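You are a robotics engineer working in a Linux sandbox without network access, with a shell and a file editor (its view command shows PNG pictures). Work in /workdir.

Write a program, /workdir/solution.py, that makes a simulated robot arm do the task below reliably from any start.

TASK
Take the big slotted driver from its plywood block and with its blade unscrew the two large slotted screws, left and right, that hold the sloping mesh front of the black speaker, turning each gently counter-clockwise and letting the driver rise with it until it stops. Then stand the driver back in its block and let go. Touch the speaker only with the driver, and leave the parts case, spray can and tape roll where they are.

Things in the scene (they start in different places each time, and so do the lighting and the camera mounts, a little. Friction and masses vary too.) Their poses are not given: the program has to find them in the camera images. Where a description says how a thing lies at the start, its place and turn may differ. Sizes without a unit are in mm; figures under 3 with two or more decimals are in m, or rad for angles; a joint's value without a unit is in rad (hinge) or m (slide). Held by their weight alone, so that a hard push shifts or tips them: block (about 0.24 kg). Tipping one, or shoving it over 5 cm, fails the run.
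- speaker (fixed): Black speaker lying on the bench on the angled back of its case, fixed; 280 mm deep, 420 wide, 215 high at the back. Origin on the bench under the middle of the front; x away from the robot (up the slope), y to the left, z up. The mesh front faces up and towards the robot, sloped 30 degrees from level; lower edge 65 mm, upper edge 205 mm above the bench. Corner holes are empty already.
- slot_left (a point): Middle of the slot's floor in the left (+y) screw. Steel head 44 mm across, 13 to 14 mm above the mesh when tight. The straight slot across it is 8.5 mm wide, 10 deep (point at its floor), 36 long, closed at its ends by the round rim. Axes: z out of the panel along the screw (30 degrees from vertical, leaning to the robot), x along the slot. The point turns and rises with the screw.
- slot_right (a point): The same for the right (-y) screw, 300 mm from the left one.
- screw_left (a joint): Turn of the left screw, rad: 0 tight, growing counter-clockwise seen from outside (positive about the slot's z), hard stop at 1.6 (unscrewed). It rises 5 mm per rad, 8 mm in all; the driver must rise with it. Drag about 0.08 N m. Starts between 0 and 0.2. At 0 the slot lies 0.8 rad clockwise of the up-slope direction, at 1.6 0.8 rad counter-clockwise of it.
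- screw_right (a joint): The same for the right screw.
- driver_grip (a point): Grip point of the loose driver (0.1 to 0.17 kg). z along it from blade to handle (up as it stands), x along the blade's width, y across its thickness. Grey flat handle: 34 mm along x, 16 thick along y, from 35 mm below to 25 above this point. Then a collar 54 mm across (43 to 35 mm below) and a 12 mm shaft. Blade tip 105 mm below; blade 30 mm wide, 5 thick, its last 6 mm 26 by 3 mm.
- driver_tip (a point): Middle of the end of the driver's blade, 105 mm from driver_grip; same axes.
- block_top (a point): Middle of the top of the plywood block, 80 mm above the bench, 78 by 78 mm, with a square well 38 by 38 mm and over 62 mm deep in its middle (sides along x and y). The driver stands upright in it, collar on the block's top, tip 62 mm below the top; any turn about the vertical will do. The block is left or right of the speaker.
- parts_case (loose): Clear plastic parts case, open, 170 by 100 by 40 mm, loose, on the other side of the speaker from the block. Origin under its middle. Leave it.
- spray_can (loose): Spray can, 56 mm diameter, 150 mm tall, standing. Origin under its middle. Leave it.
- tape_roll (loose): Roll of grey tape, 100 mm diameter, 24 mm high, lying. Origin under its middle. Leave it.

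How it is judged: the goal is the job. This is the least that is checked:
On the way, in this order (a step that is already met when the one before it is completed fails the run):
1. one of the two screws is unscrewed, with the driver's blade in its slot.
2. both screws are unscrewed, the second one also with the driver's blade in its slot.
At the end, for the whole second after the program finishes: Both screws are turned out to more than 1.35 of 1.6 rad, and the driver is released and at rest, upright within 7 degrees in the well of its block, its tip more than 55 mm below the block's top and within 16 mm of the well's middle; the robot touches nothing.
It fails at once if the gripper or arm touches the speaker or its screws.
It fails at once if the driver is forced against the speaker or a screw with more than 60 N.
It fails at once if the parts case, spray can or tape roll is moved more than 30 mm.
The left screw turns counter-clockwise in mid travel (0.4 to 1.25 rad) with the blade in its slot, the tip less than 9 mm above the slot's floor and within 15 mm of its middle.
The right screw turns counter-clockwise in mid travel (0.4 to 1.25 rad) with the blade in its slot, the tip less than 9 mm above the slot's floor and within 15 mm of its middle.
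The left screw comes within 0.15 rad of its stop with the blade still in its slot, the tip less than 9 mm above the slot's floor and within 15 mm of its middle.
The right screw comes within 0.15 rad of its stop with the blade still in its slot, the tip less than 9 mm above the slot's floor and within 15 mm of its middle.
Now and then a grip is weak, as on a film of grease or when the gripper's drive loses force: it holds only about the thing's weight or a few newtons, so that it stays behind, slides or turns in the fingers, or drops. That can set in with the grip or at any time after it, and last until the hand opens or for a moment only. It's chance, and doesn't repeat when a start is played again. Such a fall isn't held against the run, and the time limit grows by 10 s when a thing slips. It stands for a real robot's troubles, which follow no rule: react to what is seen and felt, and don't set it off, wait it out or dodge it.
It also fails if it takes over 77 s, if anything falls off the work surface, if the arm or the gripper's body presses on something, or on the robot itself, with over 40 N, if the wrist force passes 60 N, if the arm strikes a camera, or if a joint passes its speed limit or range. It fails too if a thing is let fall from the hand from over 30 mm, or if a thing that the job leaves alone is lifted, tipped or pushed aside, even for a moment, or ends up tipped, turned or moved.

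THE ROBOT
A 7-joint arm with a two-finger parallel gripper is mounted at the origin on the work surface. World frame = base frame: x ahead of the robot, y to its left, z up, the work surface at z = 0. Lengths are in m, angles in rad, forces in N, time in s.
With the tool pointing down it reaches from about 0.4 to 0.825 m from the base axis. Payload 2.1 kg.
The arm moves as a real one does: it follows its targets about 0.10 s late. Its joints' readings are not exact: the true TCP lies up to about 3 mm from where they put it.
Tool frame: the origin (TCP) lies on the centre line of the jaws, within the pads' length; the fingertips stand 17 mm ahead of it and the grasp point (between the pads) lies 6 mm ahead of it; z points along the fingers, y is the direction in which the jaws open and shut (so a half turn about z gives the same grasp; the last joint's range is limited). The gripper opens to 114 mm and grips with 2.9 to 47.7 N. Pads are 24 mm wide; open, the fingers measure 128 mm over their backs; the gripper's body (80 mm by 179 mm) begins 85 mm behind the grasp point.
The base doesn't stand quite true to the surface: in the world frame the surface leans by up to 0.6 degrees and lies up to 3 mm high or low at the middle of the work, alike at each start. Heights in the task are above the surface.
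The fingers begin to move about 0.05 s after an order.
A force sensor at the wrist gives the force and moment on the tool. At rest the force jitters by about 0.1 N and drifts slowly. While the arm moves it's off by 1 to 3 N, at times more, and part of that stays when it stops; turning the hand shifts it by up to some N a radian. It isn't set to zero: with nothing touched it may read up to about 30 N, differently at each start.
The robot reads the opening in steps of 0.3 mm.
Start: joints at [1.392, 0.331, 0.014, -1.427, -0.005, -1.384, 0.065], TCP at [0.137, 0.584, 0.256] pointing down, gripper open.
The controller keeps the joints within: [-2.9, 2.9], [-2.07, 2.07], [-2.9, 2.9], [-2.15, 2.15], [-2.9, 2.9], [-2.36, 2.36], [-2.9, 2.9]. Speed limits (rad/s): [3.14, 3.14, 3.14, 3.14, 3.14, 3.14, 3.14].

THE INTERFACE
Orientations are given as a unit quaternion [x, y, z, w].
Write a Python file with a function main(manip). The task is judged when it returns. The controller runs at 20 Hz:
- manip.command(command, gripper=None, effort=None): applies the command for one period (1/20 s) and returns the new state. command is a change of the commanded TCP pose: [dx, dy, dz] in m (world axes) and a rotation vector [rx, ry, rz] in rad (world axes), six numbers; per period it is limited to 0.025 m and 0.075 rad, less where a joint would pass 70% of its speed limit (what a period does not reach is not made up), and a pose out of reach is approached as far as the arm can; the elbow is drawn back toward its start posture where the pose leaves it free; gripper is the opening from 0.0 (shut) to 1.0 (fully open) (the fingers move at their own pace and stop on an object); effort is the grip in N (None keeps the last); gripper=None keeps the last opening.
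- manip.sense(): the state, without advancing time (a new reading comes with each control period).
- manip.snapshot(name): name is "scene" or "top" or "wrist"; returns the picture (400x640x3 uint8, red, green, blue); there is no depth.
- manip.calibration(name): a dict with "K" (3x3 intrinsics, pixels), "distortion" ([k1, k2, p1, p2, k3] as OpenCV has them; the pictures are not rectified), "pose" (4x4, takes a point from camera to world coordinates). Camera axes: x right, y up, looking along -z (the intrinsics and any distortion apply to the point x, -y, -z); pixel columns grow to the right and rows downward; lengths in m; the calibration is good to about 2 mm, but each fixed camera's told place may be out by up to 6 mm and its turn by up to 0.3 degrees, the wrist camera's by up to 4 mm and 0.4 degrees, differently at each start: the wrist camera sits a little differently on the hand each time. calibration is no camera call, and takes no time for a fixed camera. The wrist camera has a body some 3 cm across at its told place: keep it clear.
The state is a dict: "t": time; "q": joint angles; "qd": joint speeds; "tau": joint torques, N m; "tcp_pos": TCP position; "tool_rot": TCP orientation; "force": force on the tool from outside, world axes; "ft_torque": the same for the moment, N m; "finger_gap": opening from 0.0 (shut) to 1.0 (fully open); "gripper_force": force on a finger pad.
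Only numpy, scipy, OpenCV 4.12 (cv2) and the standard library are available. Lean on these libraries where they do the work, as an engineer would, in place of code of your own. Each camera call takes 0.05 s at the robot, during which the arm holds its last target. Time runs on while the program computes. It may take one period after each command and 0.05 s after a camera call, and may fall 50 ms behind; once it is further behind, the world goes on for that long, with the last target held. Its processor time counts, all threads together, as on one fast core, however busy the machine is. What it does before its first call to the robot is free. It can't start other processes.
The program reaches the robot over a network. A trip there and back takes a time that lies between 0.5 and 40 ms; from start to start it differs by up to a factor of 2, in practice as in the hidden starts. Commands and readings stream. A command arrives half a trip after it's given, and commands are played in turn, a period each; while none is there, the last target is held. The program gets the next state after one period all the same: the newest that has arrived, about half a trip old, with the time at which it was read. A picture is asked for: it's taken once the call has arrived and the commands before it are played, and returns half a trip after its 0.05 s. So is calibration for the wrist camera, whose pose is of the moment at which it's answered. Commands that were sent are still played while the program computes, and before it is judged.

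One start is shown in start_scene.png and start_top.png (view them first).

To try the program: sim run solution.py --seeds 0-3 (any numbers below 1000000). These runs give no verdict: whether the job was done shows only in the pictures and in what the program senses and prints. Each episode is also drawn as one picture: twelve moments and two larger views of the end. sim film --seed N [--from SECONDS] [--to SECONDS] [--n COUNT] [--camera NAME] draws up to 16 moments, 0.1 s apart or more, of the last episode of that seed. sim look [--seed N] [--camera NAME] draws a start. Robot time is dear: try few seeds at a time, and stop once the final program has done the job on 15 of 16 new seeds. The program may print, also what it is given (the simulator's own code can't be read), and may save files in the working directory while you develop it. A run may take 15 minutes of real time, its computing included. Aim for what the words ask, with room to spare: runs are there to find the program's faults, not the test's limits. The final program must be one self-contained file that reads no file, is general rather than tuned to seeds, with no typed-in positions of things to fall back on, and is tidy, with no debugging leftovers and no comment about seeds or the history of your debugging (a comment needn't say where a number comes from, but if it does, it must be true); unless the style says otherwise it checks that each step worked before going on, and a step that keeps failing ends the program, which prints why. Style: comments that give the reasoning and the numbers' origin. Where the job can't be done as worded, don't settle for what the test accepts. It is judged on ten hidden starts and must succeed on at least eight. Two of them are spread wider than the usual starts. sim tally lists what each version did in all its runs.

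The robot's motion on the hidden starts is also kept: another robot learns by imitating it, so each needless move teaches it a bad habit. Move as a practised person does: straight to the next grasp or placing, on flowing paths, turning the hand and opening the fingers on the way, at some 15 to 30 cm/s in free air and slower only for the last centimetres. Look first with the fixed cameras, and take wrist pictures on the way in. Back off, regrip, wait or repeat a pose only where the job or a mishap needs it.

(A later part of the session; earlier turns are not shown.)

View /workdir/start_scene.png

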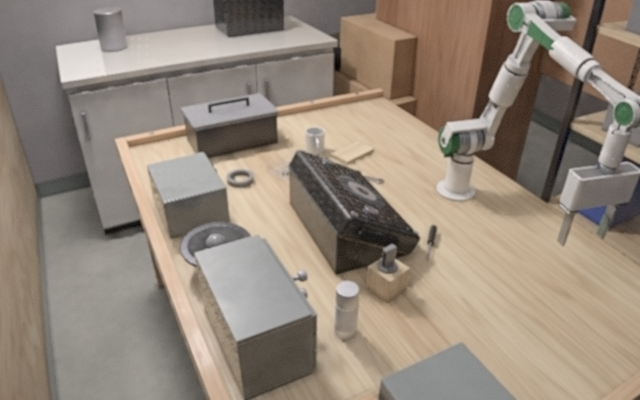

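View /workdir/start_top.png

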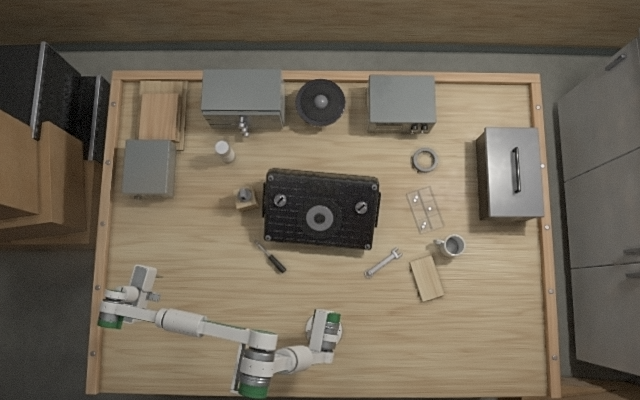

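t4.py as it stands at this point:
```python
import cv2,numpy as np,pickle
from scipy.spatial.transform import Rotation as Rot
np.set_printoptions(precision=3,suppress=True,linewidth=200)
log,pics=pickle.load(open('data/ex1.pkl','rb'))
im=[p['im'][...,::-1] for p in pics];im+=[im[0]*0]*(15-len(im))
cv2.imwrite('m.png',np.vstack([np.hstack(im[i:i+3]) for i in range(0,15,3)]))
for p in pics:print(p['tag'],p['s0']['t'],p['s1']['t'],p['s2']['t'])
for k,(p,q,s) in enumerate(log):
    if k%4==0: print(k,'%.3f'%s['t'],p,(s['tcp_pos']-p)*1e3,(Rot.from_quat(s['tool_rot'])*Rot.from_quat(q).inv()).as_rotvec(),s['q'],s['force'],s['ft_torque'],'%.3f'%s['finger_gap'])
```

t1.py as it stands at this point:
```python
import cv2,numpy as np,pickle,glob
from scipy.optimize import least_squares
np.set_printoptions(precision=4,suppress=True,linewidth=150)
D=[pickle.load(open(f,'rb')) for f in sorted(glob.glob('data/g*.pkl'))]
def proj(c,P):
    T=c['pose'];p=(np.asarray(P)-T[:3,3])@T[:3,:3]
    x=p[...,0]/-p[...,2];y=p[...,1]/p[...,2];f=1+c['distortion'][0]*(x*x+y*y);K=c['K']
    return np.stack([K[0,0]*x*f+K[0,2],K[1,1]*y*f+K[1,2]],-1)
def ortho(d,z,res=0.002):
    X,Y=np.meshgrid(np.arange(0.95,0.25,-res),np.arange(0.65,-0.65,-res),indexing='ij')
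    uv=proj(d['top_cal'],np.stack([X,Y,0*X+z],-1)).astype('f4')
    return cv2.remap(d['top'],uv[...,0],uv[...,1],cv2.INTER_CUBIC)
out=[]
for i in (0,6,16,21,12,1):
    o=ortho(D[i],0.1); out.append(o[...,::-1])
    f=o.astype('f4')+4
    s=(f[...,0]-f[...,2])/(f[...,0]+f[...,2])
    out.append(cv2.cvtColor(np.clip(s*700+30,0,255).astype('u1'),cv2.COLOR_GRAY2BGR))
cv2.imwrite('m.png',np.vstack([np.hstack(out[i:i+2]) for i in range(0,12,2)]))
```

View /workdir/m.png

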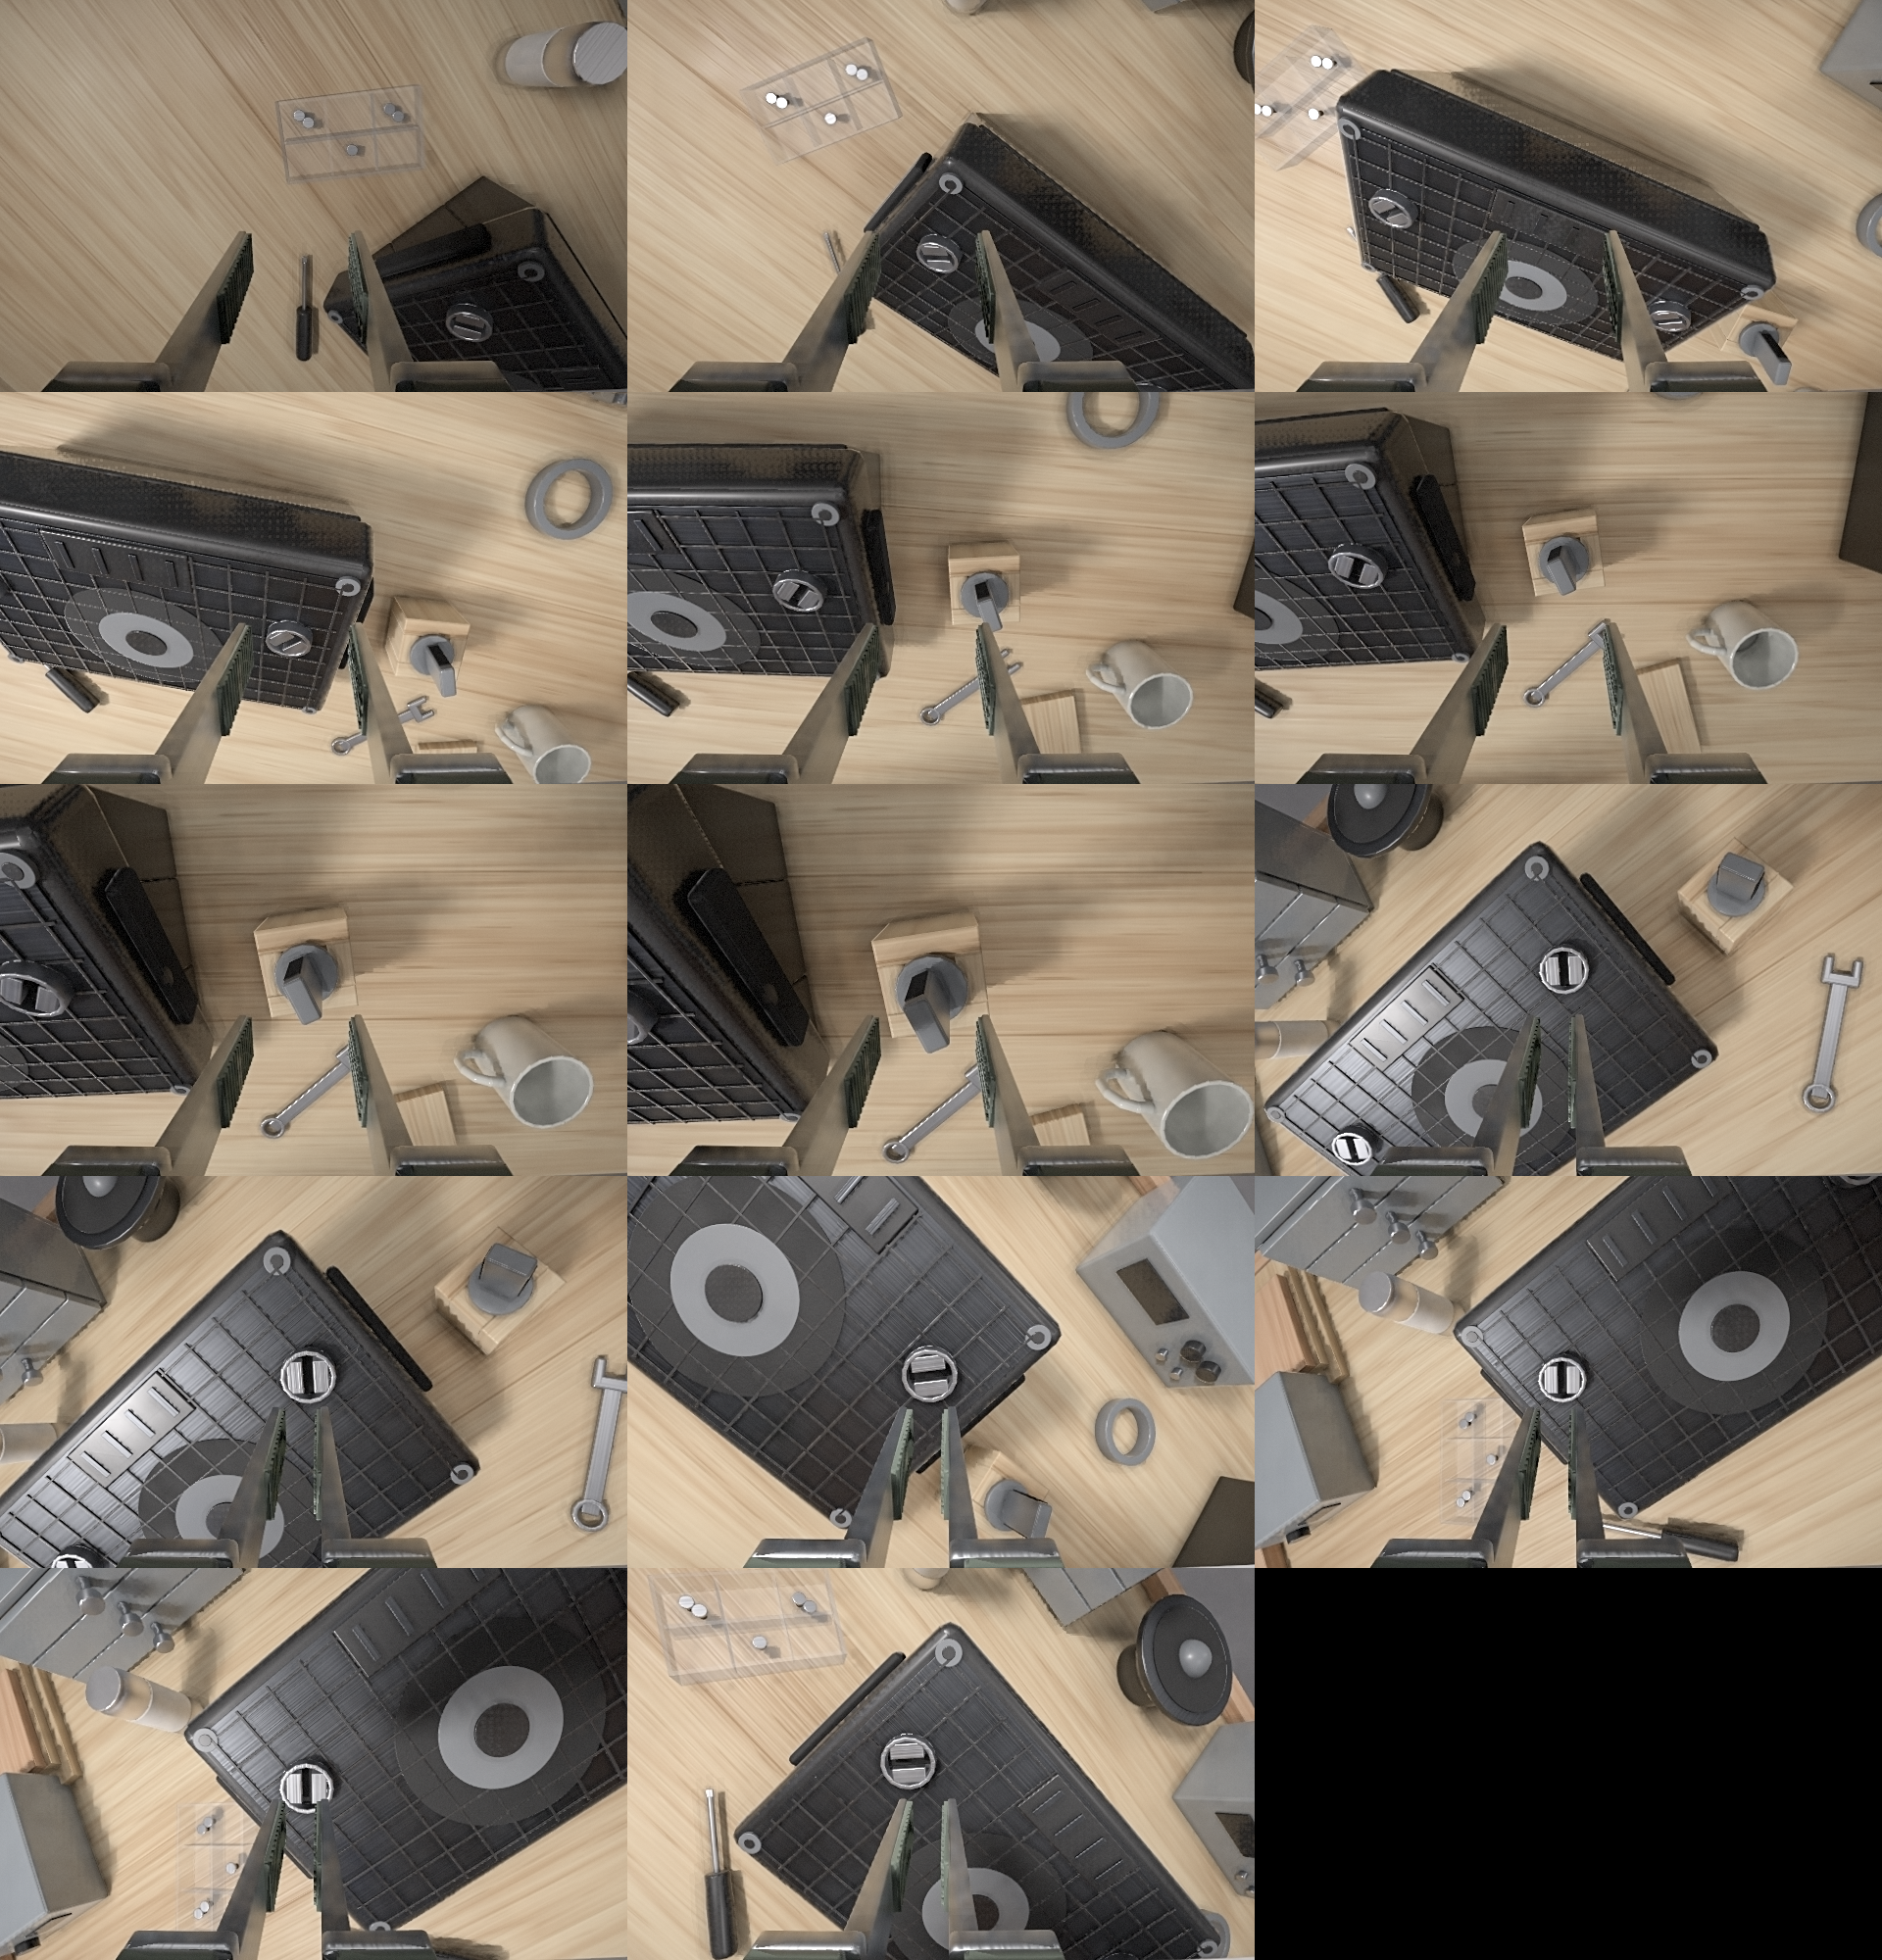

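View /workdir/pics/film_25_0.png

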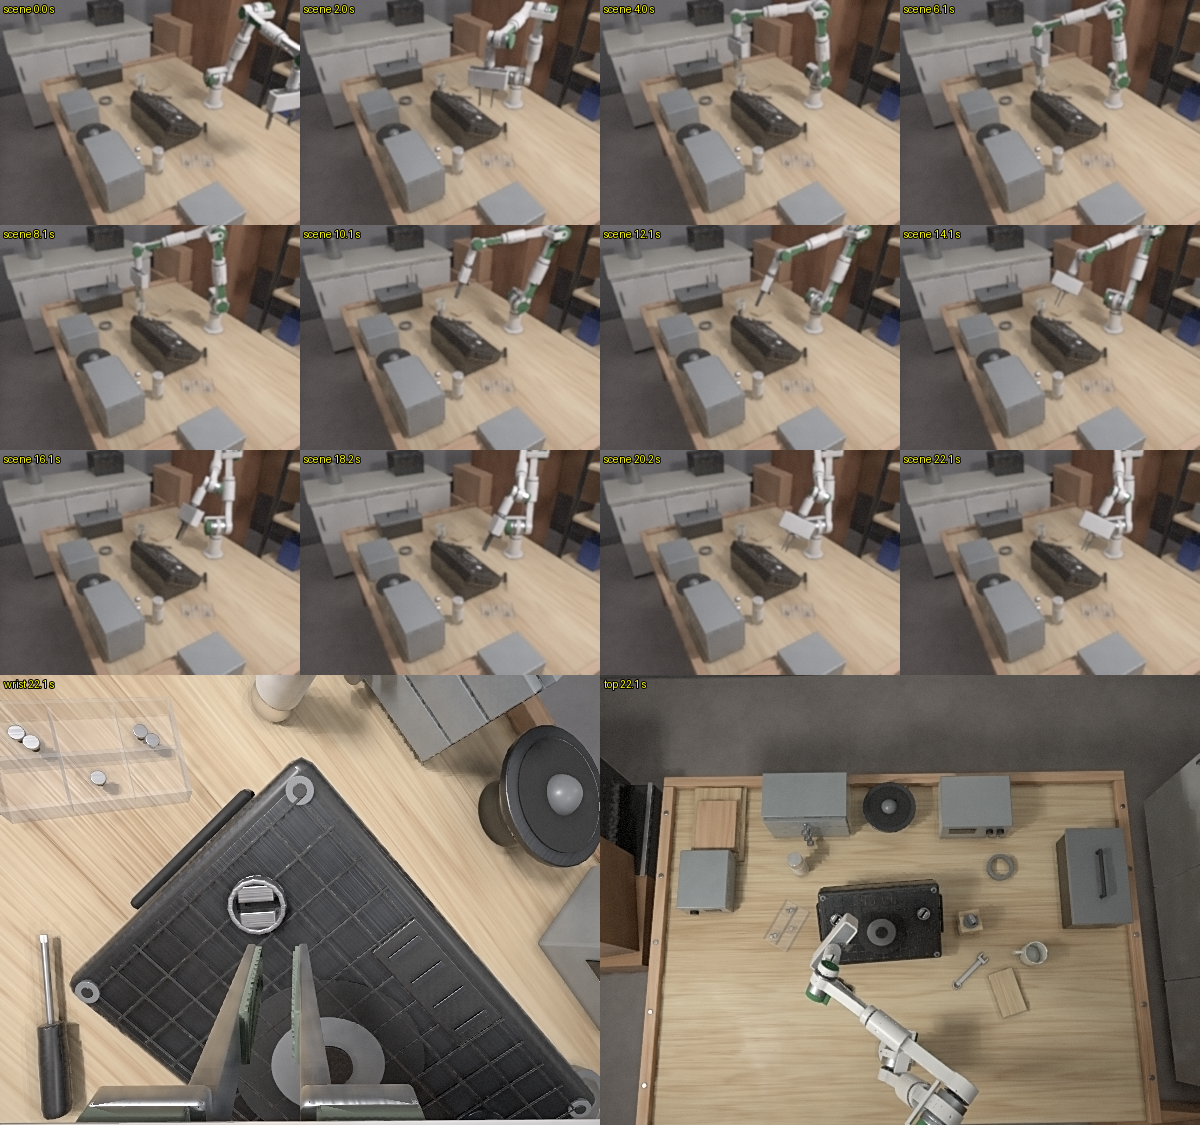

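```bash
cd /workdir; cat > t5.py <<'E'
exec(open('t1.py').read().split('out=[]')[0])
im=[cv2.resize(np.hstack([D[i]['wrist'][215:400,20:220,::-1],D[i]['wrist'][215:400,390:590,::-1]]),None,fx=2.4,fy=2.4,interpolation=cv2.INTER_CUBIC) for i in range(8)]
cv2.imwrite('m.png',np.vstack([np.hstack(im[i:i+2]) for i in range(0,8,2)]))
log,pics=pickle.load(open('data/ex1.pkl','rb'))
im=[cv2.resize(pics[i]['im'][y:y+160,x:x+160,::-1],None,fx=4,fy=4,interpolation=cv2.INTER_CUBIC) for i,x,y in ((7,230,130),(6,230,110),(8,380,40),(9,230,130),(10,230,130),(13,210,120))]
cv2.imwrite('m2.png',np.vstack([np.hstack(im[i:i+3]) for i in range(0,6,3)]))
from scipy.spatial.transform import Rotation as Rot
Q=np.array([l[2]['q'] for l in log])[::2];P=np.array([l[2]['tcp_pos'] for l in log])[::2];RR=Rot.from_quat([l[2]['tool_rot'] for l in log][::2])
import itertools
def fk(x,Q,sg):
    R=Rot.identity(len(Q));p=np.zeros((len(Q),3))
    off=[[0,0,0],[x[0],0,x[1]],[0,x[2],0],[x[3],0,x[4]],[x[5],x[6],0],[x[7],0,x[8]],[x[9],x[10],0]]
    for j in range(7):
        p=p+R.apply(off[j]);ax=np.array([0,0,1.]) if j%2==0 else np.array([0,1.,0])
        R=R*Rot.from_rotvec(sg[j]*Q[:,j:j+1]*ax)
    return p+R.apply([0,0,x[11]]),R
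res=[]
for sg in itertools.product((1,-1),repeat=5):
    sg=(1,1)+sg;p,R=fk(np.zeros(12),Q,sg);E=R.inv()*RR;res.append(((E*E.mean().inv()).magnitude().mean(),sg,E.mean().as_rotvec()))
res.sort(key=lambda r:r[0]);print(res[:2]);sg=res[0][1]
r=least_squares(lambda x:np.r_[(fk(x,Q,sg)[0]-P).ravel(),x*1e-3],np.zeros(12));print(r.x,np.abs(r.fun).max())
t=np.array([l[2]['t'] for l in log]);C=np.array([l[0] for l in log]);P=np.array([l[2]['tcp_pos'] for l in log])
sl=np.r_[5:28,92:108,134:190]
for lag in np.arange(.1,.17,.01):
    e=P-np.stack([np.interp(t-lag,t,C[:,k]) for k in range(3)],1);print(lag,e[sl].std(0)*1e3)
E
python3 t5.py
```

View /workdir/m.png

View /workdir/m2.png

```text
[(np.float64(2.291312888340589e-16), (1, 1, 1, -1, 1, -1, 1), array([0.    , 0.    , 3.1416])), (np.float64(0.2645557478633752), (1, 1, -1, -1, 1, -1, 1), array([-0.084 ,  0.1409, -2.6521]))]
[ 0.      0.2136  0.0664  0.      0.475  -0.     -0.0673  0.      0.4515  0.     -0.0361  0.3232] 0.00047502898985913374
0.1 [1.8841 2.5136 2.5218]
0.11 [1.3938 1.7356 1.7032]
0.12 [1.5228 1.1445 0.9262]
0.13 [2.1629 1.1004 0.4801]
0.13999999999999999 [3.0034 1.6479 1.0094]
0.14999999999999997 [3.9174 2.4133 1.7952]
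0.15999999999999998 [4.8419 3.2019 2.6105]
0.16999999999999998 [5.7805 4.0187 3.4392]
```

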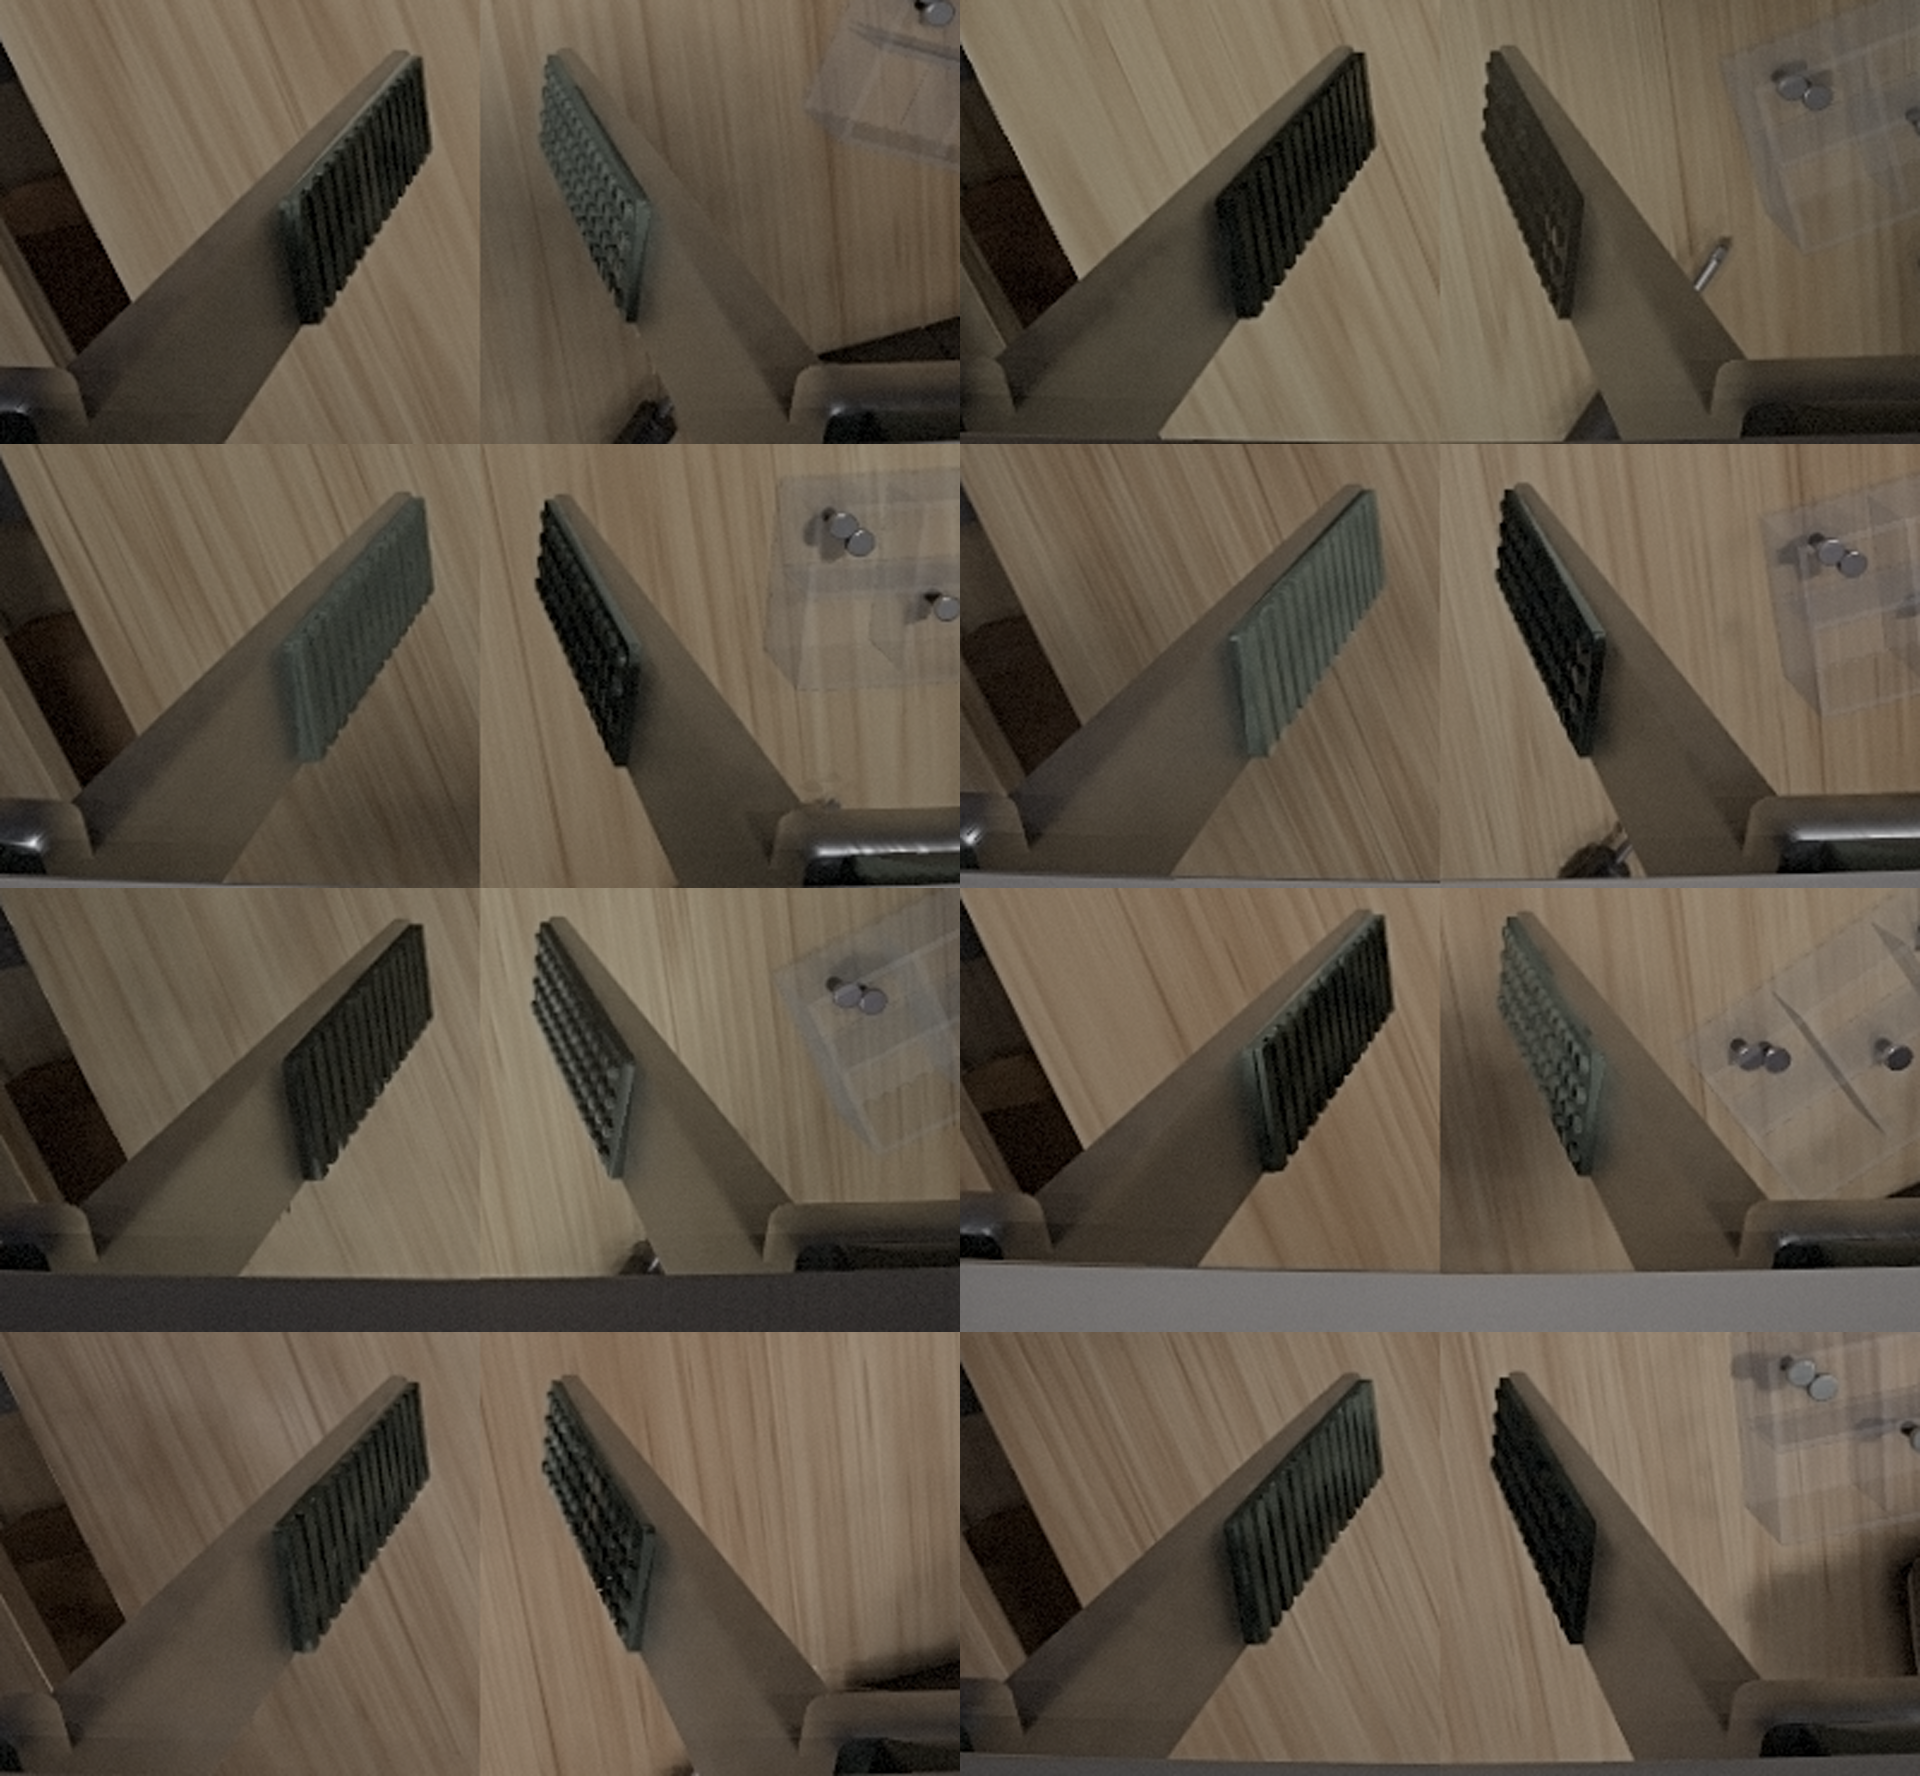

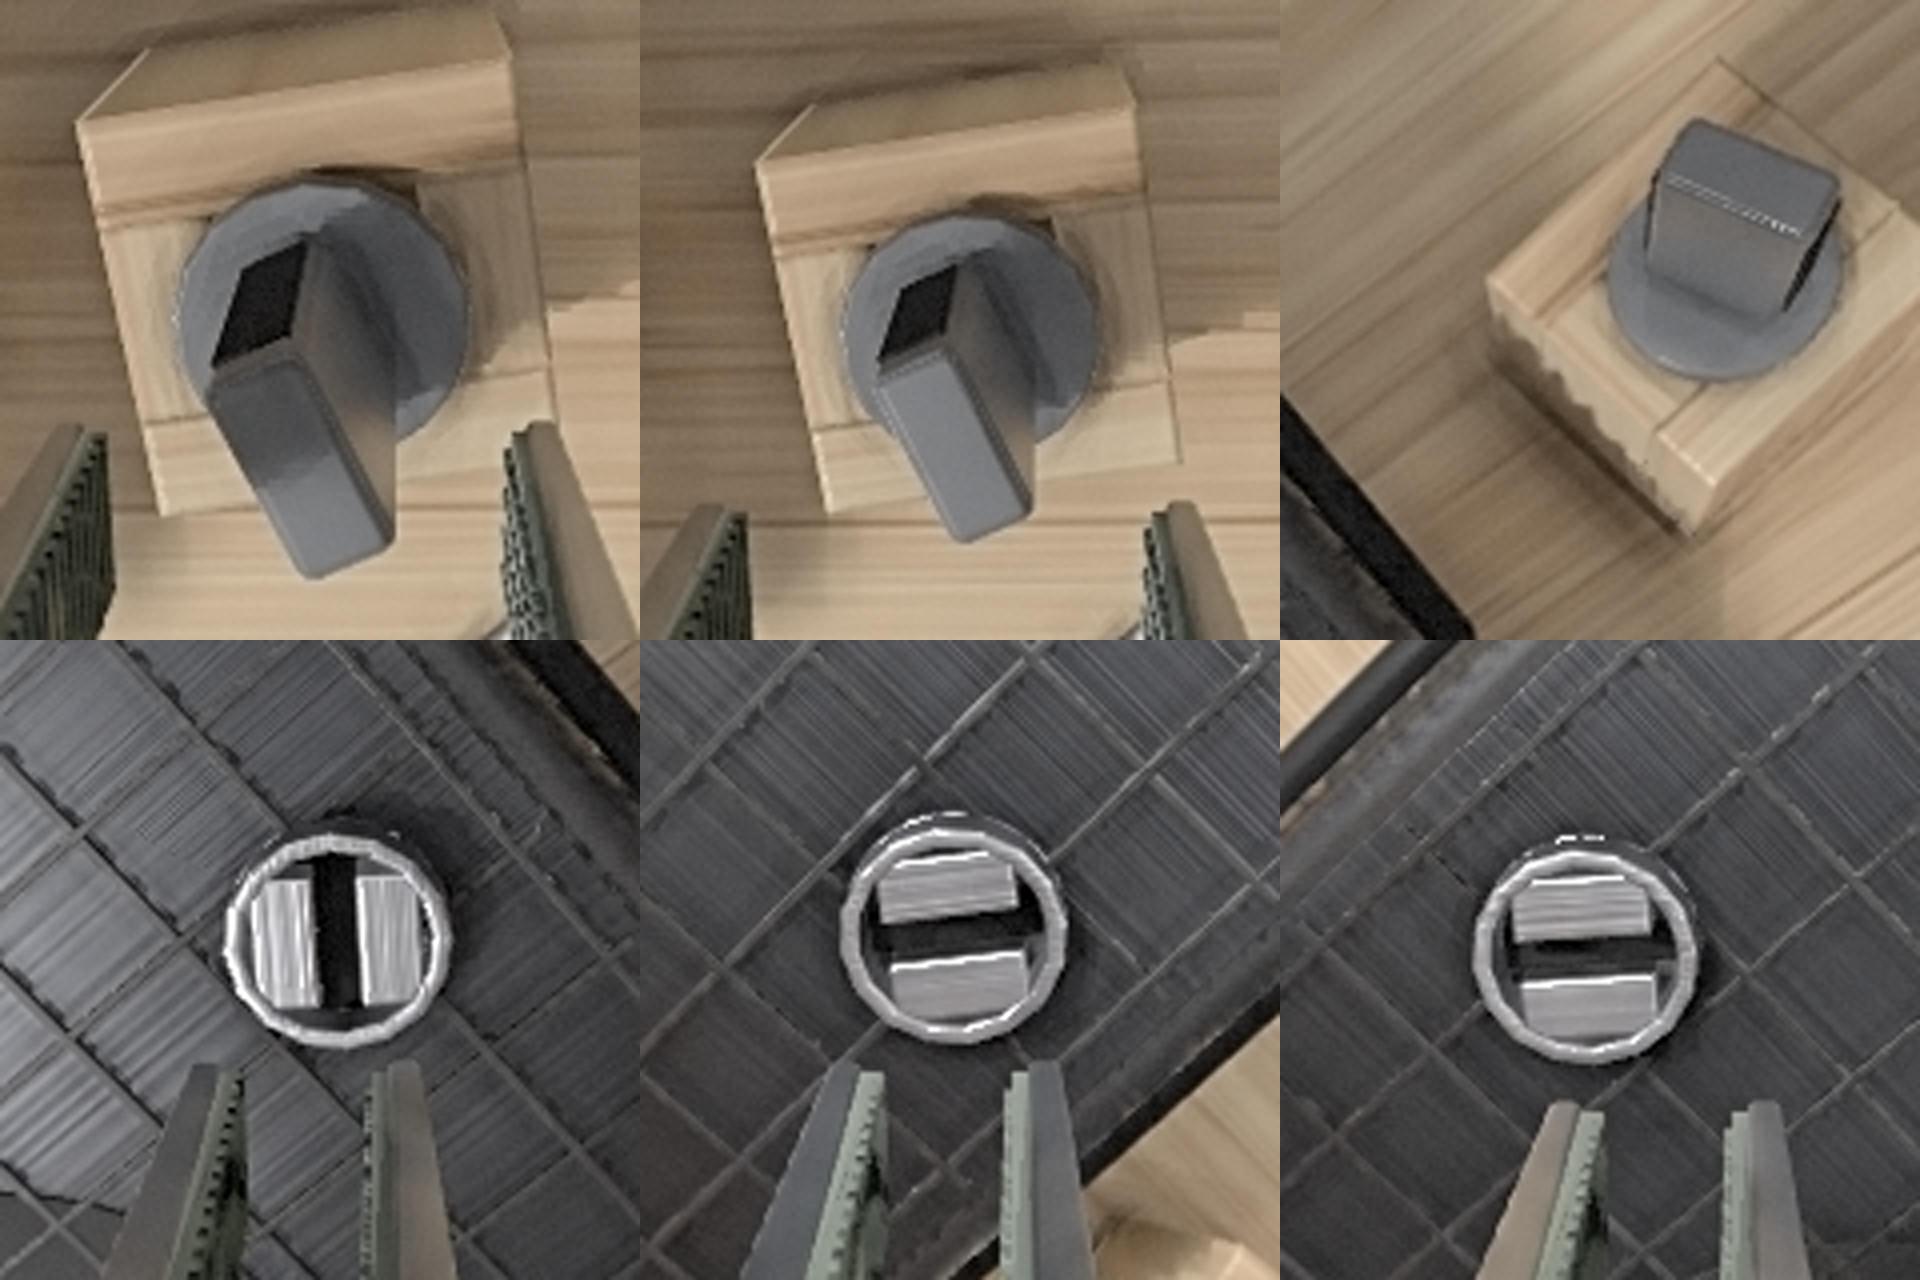

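```bash
cd /workdir; mkdir -p src; cat > src/a_core.py <<'E'
import cv2
import numpy as np
from scipy.spatial.transform import Rotation

cv2.setNumThreads(1)  # all threads' processor time is charged, so more of them gain nothing

X, Y, Z = np.eye(3)


class Failure(Exception):
    """The job cannot go on; the message says why."""


# ---------------------------------------------------------------- geometry

def pose(position=(0, 0, 0), rotvec=(0, 0, 0)):
    """4x4 pose from a position and a rotation vector."""
    T = np.eye(4)
    T[:3, :3] = cv2.Rodrigues(np.array(rotvec, float))[0]
    T[:3, 3] = position
    return T


def inverse(T):
    return np.linalg.inv(T)


def apply(T, points):
    return np.asarray(points) @ T[:3, :3].T + T[:3, 3]


def turn_between(A, B):
    """World rotation vector that takes the orientation of A to that of B."""
    return Rotation.from_matrix(B[:3, :3] @ A[:3, :3].T).as_rotvec()


def moved(T, shift=(0, 0, 0), rotvec=(0, 0, 0)):
    """T shifted, and turned about its own origin, both in world axes."""
    out = pose(T[:3, 3] + shift, rotvec)
    out[:3, :3] = out[:3, :3] @ T[:3, :3]
    return out


def unit(v):
    return v / (np.linalg.norm(v, axis=-1, keepdims=True) + 1e-12)


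def limited(v, size):
    return v * min(1.0, size / (np.linalg.norm(v) + 1e-12))


def circle(radius, z=0.0, centre=(0, 0), count=40, span=(0, 2 * np.pi)):
    """Points on a circle about z, and the outward direction at each."""
    a = np.linspace(*span, count, endpoint=False) + (span[1] - span[0]) / (2 * count)
    out = np.c_[np.cos(a), np.sin(a), 0 * a]
    return out * radius + [*centre, z], out


# ---------------------------------------------------------------- pictures

class View:
    """A picture with its camera. `camera` takes camera points to the frame worked in."""

    def __init__(self, image, calibration, camera=None):
        self.rgb = image.astype(np.float32)
        self.K, self.distortion = calibration["K"], calibration["distortion"]
        self.camera = calibration["pose"] if camera is None else camera

    def project(self, points):
        """Pixels of points. Written out, as cv2.projectPoints also computes a large Jacobian."""
        p = (points - self.camera[:3, 3]) @ self.camera[:3, :3]
        x, y = p[..., 0] / -p[..., 2], p[..., 1] / p[..., 2]
        k1, k2, p1, p2, k3 = self.distortion
        r2 = x * x + y * y
        radial = 1 + r2 * (k1 + r2 * (k2 + r2 * k3))
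        u = x * radial + 2 * p1 * x * y + p2 * (r2 + 2 * x * x)
        v = y * radial + 2 * p2 * x * y + p1 * (r2 + 2 * y * y)
        return np.stack([self.K[0, 0] * u + self.K[0, 2], self.K[1, 1] * v + self.K[1, 2]], -1)

    def brightness(self):
        """Log brightness: a step in it is the same in bright and in dim light."""
        return cv2.log(cv2.transform(self.rgb, np.full((1, 3), 1 / 3)) + 12)


def sample(image, pixels):
    """Bilinear values of an image at an array of pixels."""
    grid = pixels.reshape(-1, pixels.shape[-2], 2).astype(np.float32)
    values = cv2.remap(image, grid, None, cv2.INTER_LINEAR, borderMode=cv2.BORDER_REPLICATE)
    return values.reshape(pixels.shape[:-1] + image.shape[2:])
E
cat > t6.py <<'E'
exec(open('src/a_core.py').read())
import pickle,glob
from scipy.optimize import least_squares
np.set_printoptions(precision=2,suppress=True,linewidth=150)
D=[pickle.load(open(f,'rb')) for f in sorted(glob.glob('data/g*.pkl'))]
def tcp(s): T=np.eye(4);T[:3,:3]=Rotation.from_quat(s['tool_rot']).as_matrix();T[:3,3]=s['tcp_pos'];return T
out=[]
for d in D:
    f=cv2.GaussianBlur(d['wrist'].astype('f4'),(0,0),.8)
    g=(f[...,1]-f[...,0])/(f[...,1]+f[...,0]+10)
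    out.append(np.clip(np.hstack([g[220:360,115:205],g[220:360,395:465]])*900+150,0,255).astype('u1'))
cv2.imwrite('m.png',cv2.resize(np.vstack([np.hstack(out[i:i+6]) for i in range(0,24,6)]),None,fx=2,fy=2))
E
python3 t6.py
```

View /workdir/m.png

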